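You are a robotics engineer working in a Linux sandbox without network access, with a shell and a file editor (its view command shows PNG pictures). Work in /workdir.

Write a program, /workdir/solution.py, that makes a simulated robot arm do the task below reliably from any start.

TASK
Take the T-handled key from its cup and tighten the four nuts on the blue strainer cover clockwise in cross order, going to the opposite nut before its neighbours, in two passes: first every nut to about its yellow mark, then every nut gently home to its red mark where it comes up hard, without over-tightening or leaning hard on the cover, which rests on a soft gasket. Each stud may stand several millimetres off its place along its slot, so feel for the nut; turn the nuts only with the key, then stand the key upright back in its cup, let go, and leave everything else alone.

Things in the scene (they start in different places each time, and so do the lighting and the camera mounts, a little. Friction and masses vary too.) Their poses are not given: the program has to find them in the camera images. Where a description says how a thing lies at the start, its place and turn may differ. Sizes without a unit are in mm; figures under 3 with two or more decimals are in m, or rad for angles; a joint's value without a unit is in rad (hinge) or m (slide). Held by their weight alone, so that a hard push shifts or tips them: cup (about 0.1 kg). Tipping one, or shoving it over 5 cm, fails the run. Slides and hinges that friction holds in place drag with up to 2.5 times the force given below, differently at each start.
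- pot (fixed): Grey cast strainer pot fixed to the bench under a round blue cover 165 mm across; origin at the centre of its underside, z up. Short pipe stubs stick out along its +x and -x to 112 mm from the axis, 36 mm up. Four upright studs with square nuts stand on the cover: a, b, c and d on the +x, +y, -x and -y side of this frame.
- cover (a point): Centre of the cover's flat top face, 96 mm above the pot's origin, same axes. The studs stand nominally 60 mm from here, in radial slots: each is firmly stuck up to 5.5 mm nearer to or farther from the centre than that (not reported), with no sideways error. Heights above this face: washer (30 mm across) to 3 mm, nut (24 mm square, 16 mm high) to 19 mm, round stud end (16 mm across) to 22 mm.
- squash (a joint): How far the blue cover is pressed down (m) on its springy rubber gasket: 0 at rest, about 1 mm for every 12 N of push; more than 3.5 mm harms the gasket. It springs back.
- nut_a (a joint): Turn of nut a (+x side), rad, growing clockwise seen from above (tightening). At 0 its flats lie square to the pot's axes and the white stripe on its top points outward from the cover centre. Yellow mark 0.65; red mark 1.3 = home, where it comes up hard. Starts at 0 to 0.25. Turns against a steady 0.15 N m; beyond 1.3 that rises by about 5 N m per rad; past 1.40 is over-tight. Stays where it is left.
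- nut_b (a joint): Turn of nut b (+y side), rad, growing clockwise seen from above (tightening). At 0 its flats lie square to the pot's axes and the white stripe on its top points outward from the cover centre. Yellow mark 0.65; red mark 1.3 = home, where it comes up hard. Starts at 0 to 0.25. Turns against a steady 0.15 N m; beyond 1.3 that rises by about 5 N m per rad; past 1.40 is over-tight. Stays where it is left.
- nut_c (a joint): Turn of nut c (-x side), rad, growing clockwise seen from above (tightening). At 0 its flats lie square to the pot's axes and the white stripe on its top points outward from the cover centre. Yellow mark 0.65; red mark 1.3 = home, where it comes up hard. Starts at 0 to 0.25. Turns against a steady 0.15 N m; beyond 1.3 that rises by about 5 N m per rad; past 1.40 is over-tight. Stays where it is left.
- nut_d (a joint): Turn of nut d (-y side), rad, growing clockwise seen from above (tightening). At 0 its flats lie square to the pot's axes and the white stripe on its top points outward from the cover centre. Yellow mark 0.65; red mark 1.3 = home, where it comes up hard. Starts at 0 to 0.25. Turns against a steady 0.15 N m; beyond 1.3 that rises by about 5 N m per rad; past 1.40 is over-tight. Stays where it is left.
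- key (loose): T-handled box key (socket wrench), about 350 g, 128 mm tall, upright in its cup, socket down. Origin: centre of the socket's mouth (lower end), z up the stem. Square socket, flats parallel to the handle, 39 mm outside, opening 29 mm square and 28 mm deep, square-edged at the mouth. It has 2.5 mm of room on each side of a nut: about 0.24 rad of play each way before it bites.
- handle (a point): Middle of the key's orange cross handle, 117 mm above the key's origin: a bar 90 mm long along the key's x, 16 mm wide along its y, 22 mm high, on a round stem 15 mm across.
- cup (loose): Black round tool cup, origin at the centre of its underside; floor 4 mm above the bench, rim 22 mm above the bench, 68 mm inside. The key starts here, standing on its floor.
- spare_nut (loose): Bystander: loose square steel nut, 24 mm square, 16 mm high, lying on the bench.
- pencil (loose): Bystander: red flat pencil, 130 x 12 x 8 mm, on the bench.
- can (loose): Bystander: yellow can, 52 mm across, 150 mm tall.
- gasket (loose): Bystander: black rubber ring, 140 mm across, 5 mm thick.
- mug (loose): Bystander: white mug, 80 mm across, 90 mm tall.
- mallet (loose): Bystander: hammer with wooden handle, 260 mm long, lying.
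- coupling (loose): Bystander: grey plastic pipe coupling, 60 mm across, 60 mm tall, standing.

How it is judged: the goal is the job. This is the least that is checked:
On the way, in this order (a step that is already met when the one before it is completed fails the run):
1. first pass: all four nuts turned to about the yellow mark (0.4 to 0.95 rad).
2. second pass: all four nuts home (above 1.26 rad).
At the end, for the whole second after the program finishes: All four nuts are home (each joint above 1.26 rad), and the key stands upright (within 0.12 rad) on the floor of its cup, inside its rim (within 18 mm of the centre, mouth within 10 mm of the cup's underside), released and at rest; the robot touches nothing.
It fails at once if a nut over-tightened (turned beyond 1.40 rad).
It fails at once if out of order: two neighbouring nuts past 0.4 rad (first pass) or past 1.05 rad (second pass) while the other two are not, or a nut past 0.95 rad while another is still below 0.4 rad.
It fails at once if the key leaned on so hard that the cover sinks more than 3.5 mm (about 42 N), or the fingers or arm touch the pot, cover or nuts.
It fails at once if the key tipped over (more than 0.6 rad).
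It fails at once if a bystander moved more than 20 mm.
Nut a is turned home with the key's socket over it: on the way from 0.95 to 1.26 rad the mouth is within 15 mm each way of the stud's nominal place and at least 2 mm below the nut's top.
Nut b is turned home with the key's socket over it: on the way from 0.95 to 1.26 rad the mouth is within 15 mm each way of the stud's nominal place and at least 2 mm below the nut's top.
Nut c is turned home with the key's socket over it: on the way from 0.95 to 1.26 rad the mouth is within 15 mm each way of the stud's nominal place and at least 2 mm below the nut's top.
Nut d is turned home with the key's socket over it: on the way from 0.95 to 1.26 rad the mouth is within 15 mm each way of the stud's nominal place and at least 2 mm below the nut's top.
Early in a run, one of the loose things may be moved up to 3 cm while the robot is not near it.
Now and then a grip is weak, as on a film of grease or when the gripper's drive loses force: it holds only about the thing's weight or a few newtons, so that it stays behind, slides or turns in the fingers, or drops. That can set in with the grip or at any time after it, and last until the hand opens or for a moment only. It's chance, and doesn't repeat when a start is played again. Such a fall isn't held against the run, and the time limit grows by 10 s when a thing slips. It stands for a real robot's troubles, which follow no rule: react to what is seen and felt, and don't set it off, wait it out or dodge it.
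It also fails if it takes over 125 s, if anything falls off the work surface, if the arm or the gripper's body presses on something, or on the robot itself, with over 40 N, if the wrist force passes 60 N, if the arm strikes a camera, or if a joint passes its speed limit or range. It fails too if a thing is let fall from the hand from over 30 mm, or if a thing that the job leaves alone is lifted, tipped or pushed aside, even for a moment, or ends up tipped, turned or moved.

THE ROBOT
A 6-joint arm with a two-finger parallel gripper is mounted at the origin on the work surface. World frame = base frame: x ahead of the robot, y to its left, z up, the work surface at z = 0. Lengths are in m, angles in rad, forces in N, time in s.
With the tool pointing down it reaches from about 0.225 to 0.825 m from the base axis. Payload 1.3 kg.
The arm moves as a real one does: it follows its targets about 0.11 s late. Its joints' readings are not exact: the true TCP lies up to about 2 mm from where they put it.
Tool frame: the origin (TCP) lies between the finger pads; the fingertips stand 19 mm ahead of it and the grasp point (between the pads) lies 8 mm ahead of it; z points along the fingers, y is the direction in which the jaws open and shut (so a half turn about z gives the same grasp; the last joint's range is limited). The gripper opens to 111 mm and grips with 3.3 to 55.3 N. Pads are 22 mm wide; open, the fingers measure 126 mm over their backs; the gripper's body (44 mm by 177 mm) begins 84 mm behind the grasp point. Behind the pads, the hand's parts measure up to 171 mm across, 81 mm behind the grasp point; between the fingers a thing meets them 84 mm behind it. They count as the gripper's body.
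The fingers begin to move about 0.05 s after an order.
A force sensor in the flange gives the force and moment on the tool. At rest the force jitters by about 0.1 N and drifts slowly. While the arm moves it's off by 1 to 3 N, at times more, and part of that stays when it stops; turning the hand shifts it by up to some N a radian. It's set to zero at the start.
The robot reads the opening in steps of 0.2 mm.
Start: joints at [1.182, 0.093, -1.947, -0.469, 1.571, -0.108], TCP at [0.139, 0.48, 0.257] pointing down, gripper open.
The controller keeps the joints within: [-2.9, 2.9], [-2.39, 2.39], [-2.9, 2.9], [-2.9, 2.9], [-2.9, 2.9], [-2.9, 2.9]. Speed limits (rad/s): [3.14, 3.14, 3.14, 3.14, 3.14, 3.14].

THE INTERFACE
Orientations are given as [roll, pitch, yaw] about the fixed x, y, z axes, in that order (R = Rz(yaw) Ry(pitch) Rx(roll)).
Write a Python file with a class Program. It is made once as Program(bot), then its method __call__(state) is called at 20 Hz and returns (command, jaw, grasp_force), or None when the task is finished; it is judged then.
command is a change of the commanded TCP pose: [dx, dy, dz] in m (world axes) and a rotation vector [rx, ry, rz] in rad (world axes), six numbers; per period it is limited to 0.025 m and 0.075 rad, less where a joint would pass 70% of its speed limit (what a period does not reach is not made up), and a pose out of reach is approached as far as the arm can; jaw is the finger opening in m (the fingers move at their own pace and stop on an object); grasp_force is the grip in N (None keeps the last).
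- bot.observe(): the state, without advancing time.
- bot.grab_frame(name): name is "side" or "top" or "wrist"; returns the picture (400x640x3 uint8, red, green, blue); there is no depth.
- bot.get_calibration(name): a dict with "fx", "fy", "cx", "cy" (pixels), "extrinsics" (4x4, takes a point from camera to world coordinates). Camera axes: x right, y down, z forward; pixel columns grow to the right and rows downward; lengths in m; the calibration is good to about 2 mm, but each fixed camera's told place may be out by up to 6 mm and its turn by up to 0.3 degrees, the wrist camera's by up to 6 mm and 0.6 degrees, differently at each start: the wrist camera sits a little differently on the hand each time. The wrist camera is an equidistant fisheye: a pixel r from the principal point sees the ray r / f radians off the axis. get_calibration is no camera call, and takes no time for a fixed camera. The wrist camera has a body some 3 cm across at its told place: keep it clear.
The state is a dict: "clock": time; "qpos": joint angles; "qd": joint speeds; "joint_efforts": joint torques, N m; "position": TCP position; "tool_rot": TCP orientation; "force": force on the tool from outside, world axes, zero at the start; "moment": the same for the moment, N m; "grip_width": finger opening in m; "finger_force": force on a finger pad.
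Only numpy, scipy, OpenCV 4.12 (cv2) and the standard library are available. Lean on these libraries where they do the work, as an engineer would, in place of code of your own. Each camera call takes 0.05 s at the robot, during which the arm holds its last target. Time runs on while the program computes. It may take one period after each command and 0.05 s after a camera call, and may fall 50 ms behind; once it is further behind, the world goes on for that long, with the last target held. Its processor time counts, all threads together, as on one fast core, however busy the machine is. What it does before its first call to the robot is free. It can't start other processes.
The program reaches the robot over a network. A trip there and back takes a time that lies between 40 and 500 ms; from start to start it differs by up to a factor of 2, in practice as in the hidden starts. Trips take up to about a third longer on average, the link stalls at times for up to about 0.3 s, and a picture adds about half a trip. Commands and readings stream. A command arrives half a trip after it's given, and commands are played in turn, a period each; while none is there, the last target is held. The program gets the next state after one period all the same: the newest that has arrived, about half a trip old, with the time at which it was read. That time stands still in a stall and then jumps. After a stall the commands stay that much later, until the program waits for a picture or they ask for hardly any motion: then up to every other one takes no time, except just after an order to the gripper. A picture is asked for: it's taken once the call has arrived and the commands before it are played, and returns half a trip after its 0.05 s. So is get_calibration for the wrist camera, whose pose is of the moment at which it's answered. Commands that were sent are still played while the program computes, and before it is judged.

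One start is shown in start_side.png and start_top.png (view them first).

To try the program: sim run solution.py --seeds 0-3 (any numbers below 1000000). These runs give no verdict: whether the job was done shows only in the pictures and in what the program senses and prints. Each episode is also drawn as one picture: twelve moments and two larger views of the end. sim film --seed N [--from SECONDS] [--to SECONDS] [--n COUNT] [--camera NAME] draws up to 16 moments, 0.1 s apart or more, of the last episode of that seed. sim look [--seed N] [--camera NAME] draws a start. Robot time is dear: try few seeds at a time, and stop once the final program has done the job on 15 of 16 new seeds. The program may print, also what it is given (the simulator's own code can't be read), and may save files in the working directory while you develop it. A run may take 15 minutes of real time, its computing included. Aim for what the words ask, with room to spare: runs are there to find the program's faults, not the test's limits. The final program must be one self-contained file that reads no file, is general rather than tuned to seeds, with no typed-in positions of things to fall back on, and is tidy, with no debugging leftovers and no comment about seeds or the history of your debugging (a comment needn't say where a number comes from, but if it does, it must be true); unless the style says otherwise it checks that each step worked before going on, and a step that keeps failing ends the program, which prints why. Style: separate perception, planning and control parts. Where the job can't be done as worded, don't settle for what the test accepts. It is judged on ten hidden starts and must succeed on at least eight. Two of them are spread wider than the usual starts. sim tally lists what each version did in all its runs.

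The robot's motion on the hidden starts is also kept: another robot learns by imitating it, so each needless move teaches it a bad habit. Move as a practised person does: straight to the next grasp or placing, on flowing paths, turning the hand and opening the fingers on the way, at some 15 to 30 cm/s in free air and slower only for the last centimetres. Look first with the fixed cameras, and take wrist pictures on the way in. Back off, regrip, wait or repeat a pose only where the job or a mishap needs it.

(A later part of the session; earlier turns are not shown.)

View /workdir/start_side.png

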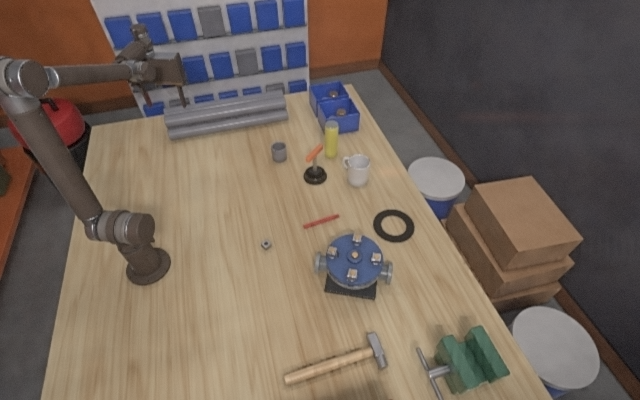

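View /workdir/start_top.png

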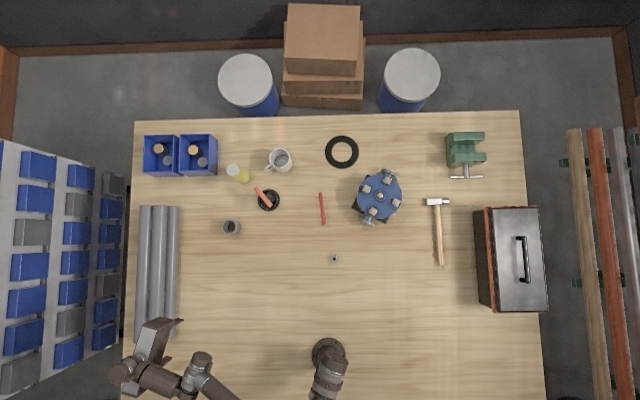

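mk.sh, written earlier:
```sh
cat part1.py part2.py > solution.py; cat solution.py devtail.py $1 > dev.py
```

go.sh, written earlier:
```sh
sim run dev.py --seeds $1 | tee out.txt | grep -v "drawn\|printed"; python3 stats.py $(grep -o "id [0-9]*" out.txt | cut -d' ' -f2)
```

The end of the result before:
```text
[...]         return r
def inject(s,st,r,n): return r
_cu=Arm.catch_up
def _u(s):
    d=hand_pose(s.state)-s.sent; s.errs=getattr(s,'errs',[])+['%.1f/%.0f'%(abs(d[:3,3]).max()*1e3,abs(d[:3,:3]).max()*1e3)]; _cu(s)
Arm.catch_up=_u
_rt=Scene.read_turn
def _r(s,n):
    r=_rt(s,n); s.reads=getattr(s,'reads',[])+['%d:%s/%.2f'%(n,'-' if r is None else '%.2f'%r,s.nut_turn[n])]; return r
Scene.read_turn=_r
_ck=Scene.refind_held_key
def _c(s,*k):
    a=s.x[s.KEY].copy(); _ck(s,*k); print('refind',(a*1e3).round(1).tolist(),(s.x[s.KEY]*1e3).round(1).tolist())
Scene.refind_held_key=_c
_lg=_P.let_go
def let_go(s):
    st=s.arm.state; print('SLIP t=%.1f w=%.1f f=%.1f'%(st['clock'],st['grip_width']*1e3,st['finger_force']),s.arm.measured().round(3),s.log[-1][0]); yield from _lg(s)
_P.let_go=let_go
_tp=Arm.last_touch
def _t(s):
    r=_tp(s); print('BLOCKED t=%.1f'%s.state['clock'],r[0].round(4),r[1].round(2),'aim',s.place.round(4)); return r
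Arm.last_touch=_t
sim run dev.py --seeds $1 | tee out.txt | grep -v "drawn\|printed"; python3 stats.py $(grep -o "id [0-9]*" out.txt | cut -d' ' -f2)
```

```bash
cd /workdir && ls -t data | head -12; cat > t6.py <<'E'
import pickle,sys,numpy as np
from solution import *
for f in sys.argv[1:]:
    log,pics,cal,lens,mount=pickle.load(open('data/'+f,'rb'))
    for n,im,st,where,res in pics:
        if 'put_key_back' in where and res and res[2]:
            out=[]
            for a in np.arange(8)*np.pi/4:
                s=Scene(mount,[0,0],0); s.x=res[0].copy(); s.covariance=np.eye(28)*1e-7; s.held=True
                true=s.cup.copy()
                s.begin(Picture(im,lens,True),hand_pose(st),st['grip_width'])
                ok=s.see_cup(true+0.03*heading(a),32)
                out.append('%s%.1f'%('' if ok else 'X',np.linalg.norm(s.cup-true)*1e3))
            print(f,lens['fx'],out)
E
python3 t6.py $(ls -t data | grep ^r_ | head -7); awk 'length>120' solution.py; python3 -m pyflakes solution.py
```

```text
r_41897.pkl
r_41987.pkl
r_43827.pkl
r_43053.pkl
r_44964.pkl
r_42072.pkl
r_45852.pkl
p2_4311.pkl
p2_4452.pkl
p1_4382.pkl
p1_4198.pkl
p0_1.pkl
r_41897.pkl 309.70691628693146 ['0.1', '0.1', '0.0', '0.0', '0.1', '0.1', '0.0', '0.1']
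r_41987.pkl 309.70691628693146 ['0.1', '0.1', '0.1', '0.0', '0.0', '0.0', '0.1', '0.1']
r_43827.pkl 309.70691628693146 ['0.0', '0.0', '0.1', '0.1', '0.1', '0.1', '0.0', '0.1']
r_43053.pkl 309.70691628693146 ['0.0', '0.1', '0.1', '0.1', '0.1', '0.2', '0.1', '0.1']
r_44964.pkl 309.70691628693146 ['0.1', '0.1', '0.0', '0.1', '0.1', '0.1', '0.1', '0.1']
r_42072.pkl 309.70691628693146 ['0.1', '0.0', '0.0', '0.1', '0.0', '0.1', '0.1', '0.1']
r_45852.pkl 309.70691628693146 ['0.1', '0.1', '0.0', '0.1', '0.1', '0.1', '0.2', '0.1']
        solids = [("hand", np.vstack([box_corners([-0.012, s * opening / 2, -0.02], [0.012, s * (opening / 2 + 0.008), 0]),
        yield from arm.glide([(x, y, z + 0.06, yaw, HOP), (x, y, z + 0.03, yaw, HOP), (x, y, z + GRIP_DEPTH, yaw, 0.08)])
            yield from arm.glide([(x, y, z - 0.01, yaw, HOP), (x, y, (z + low) / 2, yaw, HOP), (x, y, low, yaw, 0.08)], SLOW)
```

```bash
cd /workdir && python3 - <<'E'
from ed import Ed
rep=Ed('part1.py')
rep('''        opening = self.opening
        solids = [("hand", np.vstack([box_corners([-0.012, s * opening / 2, -0.02], [0.012, s * (opening / 2 + 0.008), 0]),
                                      box_corners([-0.016, 0, 0.05], [0.016, s * (opening / 2 + 0.016), 0.06])]))
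                  for s in (-1, 1)]
        solids.append(("key", box_corners(-HANDLE_HALF, HANDLE_HALF)))
''','''        pad = self.opening / 2
        finger = np.vstack([box_corners([-0.012, pad, -0.02], [0.012, pad + 0.008, 0]),
                            box_corners([-0.016, 0, 0.05], [0.016, pad + 0.016, 0.06])])
        solids = [("hand", finger), ("hand", finger * [1, -1, 1]), ("key", box_corners(-HANDLE_HALF, HANDLE_HALF))]
''')
rep=Ed('part2.py')
rep('''(x, y, z + 0.03, yaw, HOP), (x, y, z + GRIP_DEPTH''','''(x, y, z + 0.03, yaw, HOP),
                              (x, y, z + GRIP_DEPTH''')
rep('''            yield from arm.glide([(x, y, z - 0.01, yaw, HOP), (x, y, (z + low) / 2, yaw, HOP), (x, y, low, yaw, 0.08)], SLOW)
''','''            way = [(x, y, z - 0.01, yaw, HOP), (x, y, (z + low) / 2, yaw, HOP), (x, y, low, yaw, 0.08)]
            yield from arm.glide(way, SLOW)
''')
rep('REACH_MIDDLE, REACH_HALF = (0.52, 0.0), 0.45       #','REACH_MIDDLE, REACH_HALF = (0.52, 0.0), 0.45      #')
E
sh mk.sh; awk 'length>120' solution.py; tail -c 200 solution.py | od -c | tail -3; sh go.sh 100-103
```

```text
0000260                       s   e   l   f   .   h   o   m   e   .   a
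0000300   d   d   (   n   u   t   )  \n
0000310
seed 100: ran (61.46 s, 0.36 s of it while the program computed)
  peaks (forces smoothed over 0.04 s; joint_speed as a share of its limit): {'wrist_N': 6.15, 'joint_speed': 0.42}
    done: all four nuts came up hard, and the key stands in its cup
    id 44787 t 59.4417 0:0.14/0.12 1:0.16/0.12 2:0.13/0.12 3:0.27/0.12 0:0.60/0.61 1:0.67/0.62 2:0.61/0.61 | rest err 1.2/1 0.3/1 0.4/2 1.4/3 0.3/0
seed 101: ran (60.33 s, 0.28 s of it while the program computed)
  peaks (forces smoothed over 0.04 s; joint_speed as a share of its limit): {'wrist_N': 7.89, 'joint_speed': 0.47}
    done: all four nuts came up hard, and the key stands in its cup
    id 43575 t 58.2583 0:0.01/0.12 1:0.23/0.12 2:0.15/0.12 3:0.11/0.12 0:0.63/0.62 1:0.64/0.63 2:0.62/0.62 | rest err 1.7/4 0.0/1 0.5/1 0.4/1 0.3/1
seed 102: ran (57.16 s, 0.45 s of it while the program computed)
  peaks (forces smoothed over 0.04 s; joint_speed as a share of its limit): {'wrist_N': 8.4, 'joint_speed': 0.36}
    BLOCKED t=13.7 [0.5291 0.0176 0.1131 0.8292] [-0.84 -0.54] aim [0.5269 0.0176 0.1201 0.8322]
    refind [-1.0, -0.0, -3.4, -2.3, 0.3, 0.7] [0.7, 0.0, -3.4, -5.4, -74.9, 2.7]
    BLOCKED t=21.4 [0.5269 0.0131 0.117  0.833 ] [-0.34  0.94] aim [0.5243 0.0136 0.1236 0.8325]
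    BLOCKED t=23.9 [0.5285 0.0167 0.114  0.8334] [0.94 0.34] aim [0.5255 0.0168 0.121  0.8325]
    BLOCKED t=30.5 [0.6029 0.1187 0.1144 0.743 ] [-0.76  0.65] aim [0.6015 0.1186 0.1211 0.7425]
    BLOCKED t=38.0 [0.6141 0.0351 0.1143 0.8134] [0.72 0.69] aim [0.6119 0.0351 0.1213 0.8125]
    refind [0.7, 0.0, -3.3, -6.1, -74.7, 3.3] [1.2, 0.1, -3.3, -2.7, -75.9, 4.1]
    BLOCKED t=45.7 [0.6101 0.0345 0.1172 0.8148] [-0.03  1.  ] aim [0.6075 0.0343 0.1242 0.8135]
    BLOCKED t=48.1 [0.6117 0.0397 0.1145 0.8163] [ 0.88 -0.47] aim [0.61   0.0385 0.121  0.8135]
    refind [1.1, 0.1, -3.3, -2.8, -76.8, 4.6] [-0.3, 0.1, -3.2, -3.4, -86.6, 4.3]
    BLOCKED t=55.2 [0.6101 0.0342 0.1176 0.8158] [-0.48  0.88] aim [0.6074 0.0336 0.1246 0.8128]
    stopped: the key does not go onto a nut
    id 43060 t 55.6333 0:0.15/0.12 1:0.22/0.12 2:0.25/0.12 0:0.15/0.15 1:0.25/0.22 2:0.24/0.25 3:-/0.12 0:-/0.15 1:0.62/0.61 2:0.26/0.25 3:0.61/0.61 0:-/0.15 1:0.63/0.61 2:0.25/0.25 3:0.63/0.61 | rest err 0.4/1 1.5/3 0.5/2 0.3/2 0.9/2
seed 103: ran (61.49 s, 0.26 s of it while the program computed)
  peaks (forces smoothed over 0.04 s; joint_speed as a share of its limit): {'wrist_N': 7.73, 'joint_speed': 0.4}
    done: all four nuts came up hard, and the key stands in its cup
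    id 44139 t 59.375 0:0.25/0.12 1:0.07/0.12 2:-/0.12 3:0.06/0.12 0:0.64/0.63 1:0.65/0.62 3:0.61/0.62 | rest err 0.6/1 0.7/1 0.2/1 0.5/1 0.3/1
4 run
44787 T 59.4 pics 7 trip~0.27 cupshift [-0.8  0.8] potshift [-0.2 -0.6]
    n 8 key angles 0.91 0.90 0.89 0.89 1.63 1.61 1.62 1.61 | run 0.18-0.35 over 0.31 track 0.7 entry-off 1.0 Flat 3.6 Fz 2.5
43575 T 58.3 pics 7 trip~0.30 cupshift [ 3.9 -3.8] potshift [-0.8 -0.3]
    n 8 key angles 0.90 0.91 0.90 0.90 1.61 1.62 1.61 1.62 | run 0.23-0.36 over 0.26 track 2.0 entry-off 1.4 Flat 3.9 Fz 4.1
43060 T 55.6 pics 7 trip~0.22 cupshift [0.3 0.8] potshift [-0.2 -0.6]
    n 13 key angles 0.14 0.12 0.13 0.13 0.89 0.23 0.89 0.16 0.15 0.15 0.14 0.16 0.15 | run 0.00-0.25 over 0.06 track 4.6 entry-off 4.7 Flat 5.9 Fz 11.9
44139 T 59.4 pics 7 trip~0.33 cupshift [ 0.6 -5.1] potshift [-0.   0.2]
    n 8 key angles 0.89 0.91 0.90 0.90 1.62 1.61 1.62 1.64 | run 0.18-0.39 over 0.33 track 0.8 entry-off 1.2 Flat 2.5 Fz 2.0
```

```bash
cd /workdir && cat out.txt | grep -i "drawn" ; cat show.py; python3 show.py 43060 4 16 4; cat t5.py; ls
```

```text
seed 100 drawn, picture: /workdir/pics/film_25_100.png
seed 101 drawn, picture: /workdir/pics/film_25_101.png
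seed 102 drawn, picture: /workdir/pics/film_25_102.png
seed 103 drawn, picture: /workdir/pics/film_25_103.png
import pickle,sys,numpy as np
np.set_printoptions(precision=1,suppress=True,linewidth=220)
log,pics,cal,lens,told=pickle.load(open(f'data/r_{sys.argv[1]}.pkl','rb'))
if len(sys.argv)==2:
    for n,im,s,w,x in pics:
        if x: print('%.1f'%s['clock'],w[-14:],'mnt',x[0][:6]*1e3,'jit',x[0][6:9]*1e3,'pot',x[0][12:20]*1e3,'key',x[0][20:26]*1e3,'cup',x[0][26:]*1e3,' '.join('%.2f'%v for v in x[1]))
    p=None
    for t,s,*_ in log:
        if t!=p: print('%.1f %s;'%(s['clock'],t),end=' '); p=t
else:
    a,b,k=float(sys.argv[2]),float(sys.argv[3]),int(sys.argv[4])
    for t,s,p,m,y0 in [l for l in log if a<=l[1]['clock']<=b][::k]:
        print('%.2f'%s['clock'],t[-22:].ljust(22),'cmd',p[:3]*1e3,'%.3f'%(y0-p[3]),'meas',m[:3]*1e3,'%.3f'%(y0-m[3]),'F',s['force'],'M %.2f %.2f %.3f'%tuple(s['moment']),'w %.1f %.0f'%(s['grip_width']*1e3,s['finger_force']))
4.03 tch_key/find_key/glide cmd [512.3 -93.9 193.7] 1.130 meas [491.9 -73.4 208.6] 1.034 F [ 1.7 -0.6 -0.2] M -0.00 0.00 -0.004 w 70.1 0
4.11 tch_key/find_key/glide cmd [513. -95. 191.] 1.134 meas [498.  -82.7 205.7] 1.069 F [ 1.5 -1.   0.4] M -0.05 0.00 0.006 w 70.1 0
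4.42 key/find_key/look/hold cmd [513. -95. 191.] 1.134 meas [511.  -93.5 195.1] 1.126 F [ 1.2 -0.4  0.5] M -0.01 -0.01 0.005 w 70.1 0
5.05 th_key/fetch_key/glide cmd [511.6 -96.7 188.2] 1.111 meas [513.3 -95.  191.3] 1.134 F [1.1 0.  0.1] M -0.01 -0.00 0.021 w 70.1 0
5.26 th_key/fetch_key/glide cmd [ 507.6 -101.4  175.3] 1.045 meas [513.4 -95.2 191.3] 1.133 F [ 1.3  0.3 -0.2] M -0.00 0.01 -0.001 w 61.4 0
5.45 th_key/fetch_key/glide cmd [ 506.4 -102.9  155.7] 1.025 meas [514.  -97.5 189.7] 1.099 F [1.  0.7 1.3] M -0.00 -0.02 0.005 w 45.5 0
5.65 th_key/fetch_key/glide cmd [ 506.4 -102.9  134.7] 1.024 meas [ 510.  -102.   175.3] 1.042 F [ 0.7 -0.1  1. ] M -0.03 -0.01 0.019 w 45.0 0
5.86 th_key/fetch_key/glide cmd [ 506.4 -102.9  124.4] 1.024 meas [ 507.9 -104.4  153.1] 1.025 F [0.6 0.6 0.5] M -0.01 -0.00 0.015 w 45.0 0
6.06 th_key/fetch_key/glide cmd [ 506.4 -102.9  122.9] 1.024 meas [ 507.4 -104.3  133.4] 1.024 F [ 1.6  0.6 -0.3] M 0.00 -0.01 -0.009 w 45.0 0
6.25 y/fetch_key/hold_until cmd [ 506.4 -102.9  122.9] 1.024 meas [ 506.8 -103.5  124.6] 1.024 F [0.5 0.2 0.2] M 0.01 -0.01 0.009 w 45.0 0
6.45 y/fetch_key/hold_until cmd [ 506.4 -102.9  122.9] 1.024 meas [ 506.6 -103.2  123.3] 1.024 F [1.  0.2 0.2] M -0.01 -0.00 0.005 w 38.6 0
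6.66 t_cover/view_nut/glide cmd [ 506.3 -102.8    3.4] 1.985 meas [ 506.8 -102.7    3. ] 1.985 F [ 1.5 -0.   0.1] M -0.04 -0.07 0.000 w 15.8 55
6.86 t_cover/view_nut/glide cmd [ 506.3 -102.8   13.6] 1.985 meas [ 506.8 -102.7    3. ] 1.985 F [1.4 0.1 0.2] M -0.03 -0.06 0.002 w 15.8 55
7.06 t_cover/view_nut/glide cmd [ 506.3 -102.8   31.8] 1.985 meas [ 506.8 -102.7    2.9] 1.985 F [1.5 0.2 0.1] M -0.02 -0.07 -0.000 w 15.8 55
7.26 t_cover/view_nut/glide cmd [ 506.3 -102.8   54.7] 1.985 meas [ 502.8 -101.7   10.5] 1.985 F [-0.2  0.8 -5. ] M 0.02 0.04 0.001 w 15.8 55
7.45 t_cover/view_nut/glide cmd [ 506.3 -102.7   83.3] 1.985 meas [ 503.  -101.8   29.8] 1.985 F [ 1.1  0.6 -4.3] M 0.01 0.00 0.010 w 15.8 55
7.64 t_cover/view_nut/glide cmd [ 506.4 -101.2  108.4] 1.953 meas [ 502.1 -101.5   51. ] 1.985 F [ 1.6  1.1 -4.9] M -0.01 -0.04 0.011 w 15.8 55
7.85 t_cover/view_nut/glide cmd [506.5 -95.6 127. ] 1.841 meas [ 502.  -101.5   79.9] 1.982 F [ 1.6  0.8 -4.2] M -0.01 -0.02 0.002 w 15.8 55
8.06 t_cover/view_nut/glide cmd [506.7 -85.7 140.1] 1.645 meas [ 501.7 -101.4  104.8] 1.942 F [ 0.8  0.3 -4.8] M -0.03 -0.02 -0.017 w 15.8 55
8.26 t_cover/view_nut/glide cmd [506.9 -74.6 146.8] 1.425 meas [501.3 -96.7 122.5] 1.819 F [ 1.6  0.3 -3.9] M -0.01 -0.04 -0.007 w 15.8 55
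8.45 t_cover/view_nut/glide cmd [507.1 -63.6 149.4] 1.205 meas [501.7 -87.3 134.3] 1.628 F [ 0.5  0.7 -4.1] M 0.02 -0.02 0.006 w 15.8 55
8.65 t_cover/view_nut/glide cmd [507.3 -52.5 149.9] 0.985 meas [501.8 -76.3 140.4] 1.406 F [ 0.5  0.1 -3.7] M -0.00 -0.04 0.017 w 15.8 55
8.84 t_cover/view_nut/glide cmd [507.5 -41.5 149.5] 0.765 meas [502.  -65.8 142.8] 1.192 F [ 0.8  0.1 -4.2] M -0.00 -0.02 -0.013 w 15.8 55
9.06 t_cover/view_nut/glide cmd [507.7 -30.4 148.2] 0.545 meas [503.1 -54.1 144.1] 0.952 F [ 0.5 -0.3 -3. ] M -0.01 -0.02 -0.005 w 15.8 55
9.25 t_cover/view_nut/glide cmd [507.9 -19.7 145.3] 0.331 meas [504.2 -43.8 144.7] 0.741 F [-0.3 -0.5 -4.1] M 0.00 -0.01 0.001 w 15.8 55
9.46 t_cover/view_nut/glide cmd [508.1 -12.  140.2] 0.178 meas [505.4 -32.5 144.8] 0.512 F [ 0.1  0.2 -4.4] M 0.01 0.01 -0.009 w 15.8 55
9.66 t_cover/view_nut/glide cmd [508.1  -9.5 134.9] 0.127 meas [506.9 -21.3 143.9] 0.305 F [ 0.4  0.5 -3.7] M -0.01 0.00 0.000 w 15.8 55
9.86 ook_at_cover/look/hold cmd [508.1  -9.4 134. ] 0.125 meas [507.9 -11.2 141.6] 0.168 F [ 0.4  0.3 -3.5] M -0.00 0.01 -0.004 w 15.8 55
10.05 ook_at_cover/look/hold cmd [508.1  -9.4 134. ] 0.125 meas [508.   -7.5 137. ] 0.123 F [-0.3  0.8 -4.1] M -0.00 0.01 0.007 w 15.8 55
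10.25 ook_at_cover/look/hold cmd [508.1  -9.4 134. ] 0.125 meas [508.2  -6.9 134.9] 0.119 F [ 0.2  0.3 -3.6] M 0.00 -0.00 0.009 w 15.8 55
10.91 w/seat/move_over/glide cmd [508.9  -8.5 133.9] 0.121 meas [507.7  -9.8 134. ] 0.119 F [ 0.2  0.5 -3.6] M -0.01 0.01 -0.006 w 15.8 55
11.10 w/seat/move_over/glide cmd [517.2   3.6 133.7] 0.123 meas [507.7 -10.2 133.9] 0.120 F [ 0.2  0.4 -3.6] M 0.01 -0.01 0.005 w 15.8 55
11.31 w/seat/move_over/glide cmd [525.1  15.  132.9] 0.125 meas [507.2 -10.3 130.7] 0.127 F [-0.6  0.5 -3.6] M 0.01 0.09 0.015 w 15.8 55
11.49 w/seat/move_over/glide cmd [526.9  17.6 129.4] 0.125 meas [517.   -1.9 132. ] 0.133 F [-0.2  0.7 -3.1] M 0.01 -0.04 0.002 w 15.8 55
11.71 n_to_yellow/seat/lower cmd [526.9  17.6 124.7] 0.125 meas [525.2  21.7 131.8] 0.119 F [ 0.7  1.6 -3.6] M 0.36 -0.13 0.005 w 15.8 55
11.91 n_to_yellow/seat/lower cmd [526.9  17.6 119.7] 0.125 meas [527.1  15.6 129.4] 0.123 F [ 0.5  0.4 -4. ] M -0.05 -0.01 -0.004 w 15.8 55
12.10 n_to_yellow/seat/lower cmd [526.9  17.6 114.7] 0.125 meas [530.3  18.2 127.6] 0.124 F [-0.1  0.3 -3.3] M -0.01 -0.02 0.003 w 15.8 55
12.31 n_to_yellow/seat/lower cmd [526.9  17.6 110. ] 0.125 meas [527.9  18.3 120. ] 0.124 F [ 0.1  0.3 -3.8] M -0.01 0.00 0.007 w 15.8 55
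12.51 n_to_yellow/seat/lower cmd [526.9  17.6 108.4] 0.125 meas [527.3  18.  114.4] 0.124 F [ 0.   0.3 -3.8] M -0.01 -0.01 0.000 w 15.8 55
12.71 n_to_yellow/seat/glide cmd [526.9  17.6 108.2] 0.125 meas [529.5  17.5 113. ] 0.137 F [-1.2  0.3  2.9] M 0.01 0.43 -0.009 w 15.8 55
12.91 n_to_yellow/seat/glide cmd [526.9  17.6 115.8] 0.125 meas [530.1  17.5 112.4] 0.130 F [-2.1  0.8  7.7] M 0.04 0.88 -0.023 w 15.8 55
13.10 n_to_yellow/seat/glide cmd [526.9  17.6 120. ] 0.125 meas [530.3  17.4 112.3] 0.130 F [-3.   0.9  7.9] M 0.07 1.06 -0.030 w 15.8 55
13.31 yellow/seat/hold_until cmd [526.9  17.6 120.1] 0.125 meas [529.4  17.  113. ] 0.128 F [0.9 0.6 1.3] M -0.02 -0.17 0.000 w 15.8 55
13.50 yellow/seat/hold_until cmd [526.9  17.6 120.1] 0.125 meas [524.6  18.2 113.7] 0.125 F [ 0.3  0.2 -3.4] M -0.02 -0.01 -0.012 w 15.8 55
13.70 n_to_yellow/seat/glide cmd [526.8  17.5 120.1] 0.125 meas [525.7  20.1 117.1] 0.124 F [-0.   0.2 -3.7] M 0.01 -0.02 0.018 w 15.8 55
13.91 n_to_yellow/seat/glide cmd [525.9  15.9 120.1] 0.125 meas [526.5  18.  119.3] 0.125 F [ 0.1  0.3 -3.8] M -0.01 -0.00 0.003 w 15.8 55
14.11 yellow/seat/hold_until cmd [525.7  15.5 120.1] 0.125 meas [526.7  17.1 120.1] 0.125 F [ 0.4  0.7 -4.1] M 0.01 -0.00 -0.003 w 15.8 55
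14.30 yellow/seat/hold_until cmd [525.7  15.5 120.1] 0.125 meas [527.   15.7 121.2] 0.125 F [ 0.1  0.3 -4.3] M -0.01 0.01 0.015 w 15.8 55
14.51 yellow/seat/hold_until cmd [525.7  15.5 120.1] 0.125 meas [526.9  14.9 121.4] 0.125 F [ 0.1  0.4 -4. ] M 0.01 -0.01 -0.002 w 15.8 55
14.71 yellow/seat/hold_until cmd [525.7  15.5 120.1] 0.125 meas [526.9  15.  121.4] 0.125 F [ 0.1  0.4 -4.1] M -0.01 -0.00 0.001 w 15.8 55
14.90 yellow/seat/hold_until cmd [525.7  15.5 120.1] 0.125 meas [527.   15.1 121.4] 0.125 F [-0.1  0.2 -4. ] M 0.01 -0.02 0.011 w 15.8 55
15.10 yellow/seat/hold_until cmd [525.7  15.5 120.1] 0.125 meas [526.9  15.2 121.3] 0.125 F [ 0.5  0.4 -4.1] M -0.02 -0.04 -0.006 w 15.8 55
15.31 n_to_yellow/seat/lower cmd [525.7  15.5 115.1] 0.125 meas [526.   15.3 120.5] 0.125 F [ 0.2  0.4 -3.8] M -0.02 0.00 0.020 w 15.8 55
15.51 n_to_yellow/seat/lower cmd [525.7  15.5 110.2] 0.125 meas [525.2  15.4 119.7] 0.125 F [-0.1  0.1 -3.5] M 0.00 0.03 0.003 w 15.8 55
15.71 n_to_yellow/seat/lower cmd [525.7  15.5 108.7] 0.125 meas [526.   15.3 118.2] 0.124 F [-0.2  0.5 -3.3] M -0.00 0.05 0.019 w 15.8 55
15.90 n_to_yellow/seat/lower cmd [525.7  15.5 107.5] 0.125 meas [526.7  15.3 113.3] 0.125 F [ 0.1  0.6 -0.5] M 0.00 0.18 -0.006 w 15.8 55
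# each cover picture on its own vs. centres felt under load
import pickle,glob,sys
from solution import *
np.set_printoptions(precision=1,suppress=True,linewidth=200)
for f in sorted(glob.glob('data/r_*')):
    log,pics,cal,lens,told=pickle.load(open(f,'rb'))
    if len(pics)!=7: continue
    x=pics[1][4][0]; sc=Scene(told,x[12:14],x[15]); sc.leave_key(x[20:23],0)
    def B(p): sc.begin(Picture(p[1],lens,True),hand_pose(p[2]),p[2]['grip_width'])
    B(pics[1]); sc.calibrate_on_hand(); B(pics[2]); sc.see_standing_key(x[20:23],.05,.001,.003); sc.see_cup(sc.key[:3,3],10)
    sc.take_key(hand_pose(next(l[1] for l in log if l[1]['finger_force']>30)))
    x0,c0=sc.x.copy(),sc.covariance.copy(); est=[]
    for p in pics[3:5]:
        sc.x,sc.covariance=x0.copy(),c0.copy(); B(p); sc.see_cover(True); est.append(sc.x[12:14].copy())
        if len(est)==1: studs=np.array([sc.stud(n)[:2] for n in range(4)])
    M=np.array([l[3] for l in log]); a=np.array([l[4] for l in log])-M[:,3]; Mz=np.array([l[1]['moment'][2] for l in log]); ok=(M[:,2]<.106)&np.array([l[1]['finger_force']>30 for l in log])
    out=[]
    for lo,hi,pas in ((.6,.8,0),(1.0,1.2,1),(1.45,1.6,1)):
        e=[]
        for s in studs:
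            m=ok&(a>lo)&(a<hi)&(np.linalg.norm(M[:,:2]-s,axis=1)<.008)&(np.gradient(a)>0)&((np.arange(len(a))>np.argmax([l[0].startswith('with_key/second') for l in log]))==pas); e.append(M[m,:2].mean(0)-s)
        out.append(np.mean(e,0)*1e3)
    p=pics[3]; l=[l for l in log if l[1]['clock']<p[2]['clock']][-1]; yaw=yaw_of(hand_pose(p[2]))
    print(f,'yaw %.1f'%yaw,'pic2-pic1',(est[1]-est[0])*1e3,'felt-pic1',*out,'rest',(apply(hand_pose(p[2]),-.12*UP)-l[2][:3])*1e3)
ba.py
coarse.py
data
dev.py
devtail.py
ed.py
fin.py
go.sh
inj1.py
inj2.py
m.png
m2.png
mk.sh
old
out.txt
part1.py
part2.py
pics
probe0.py
probe1.py
probe2.py
prof.py
show.py
solution.py
start_side.png
start_top.png
stats.py
t1.py
t2.py
t3.py
t4.py
t5.py
t6.py
v.py
```

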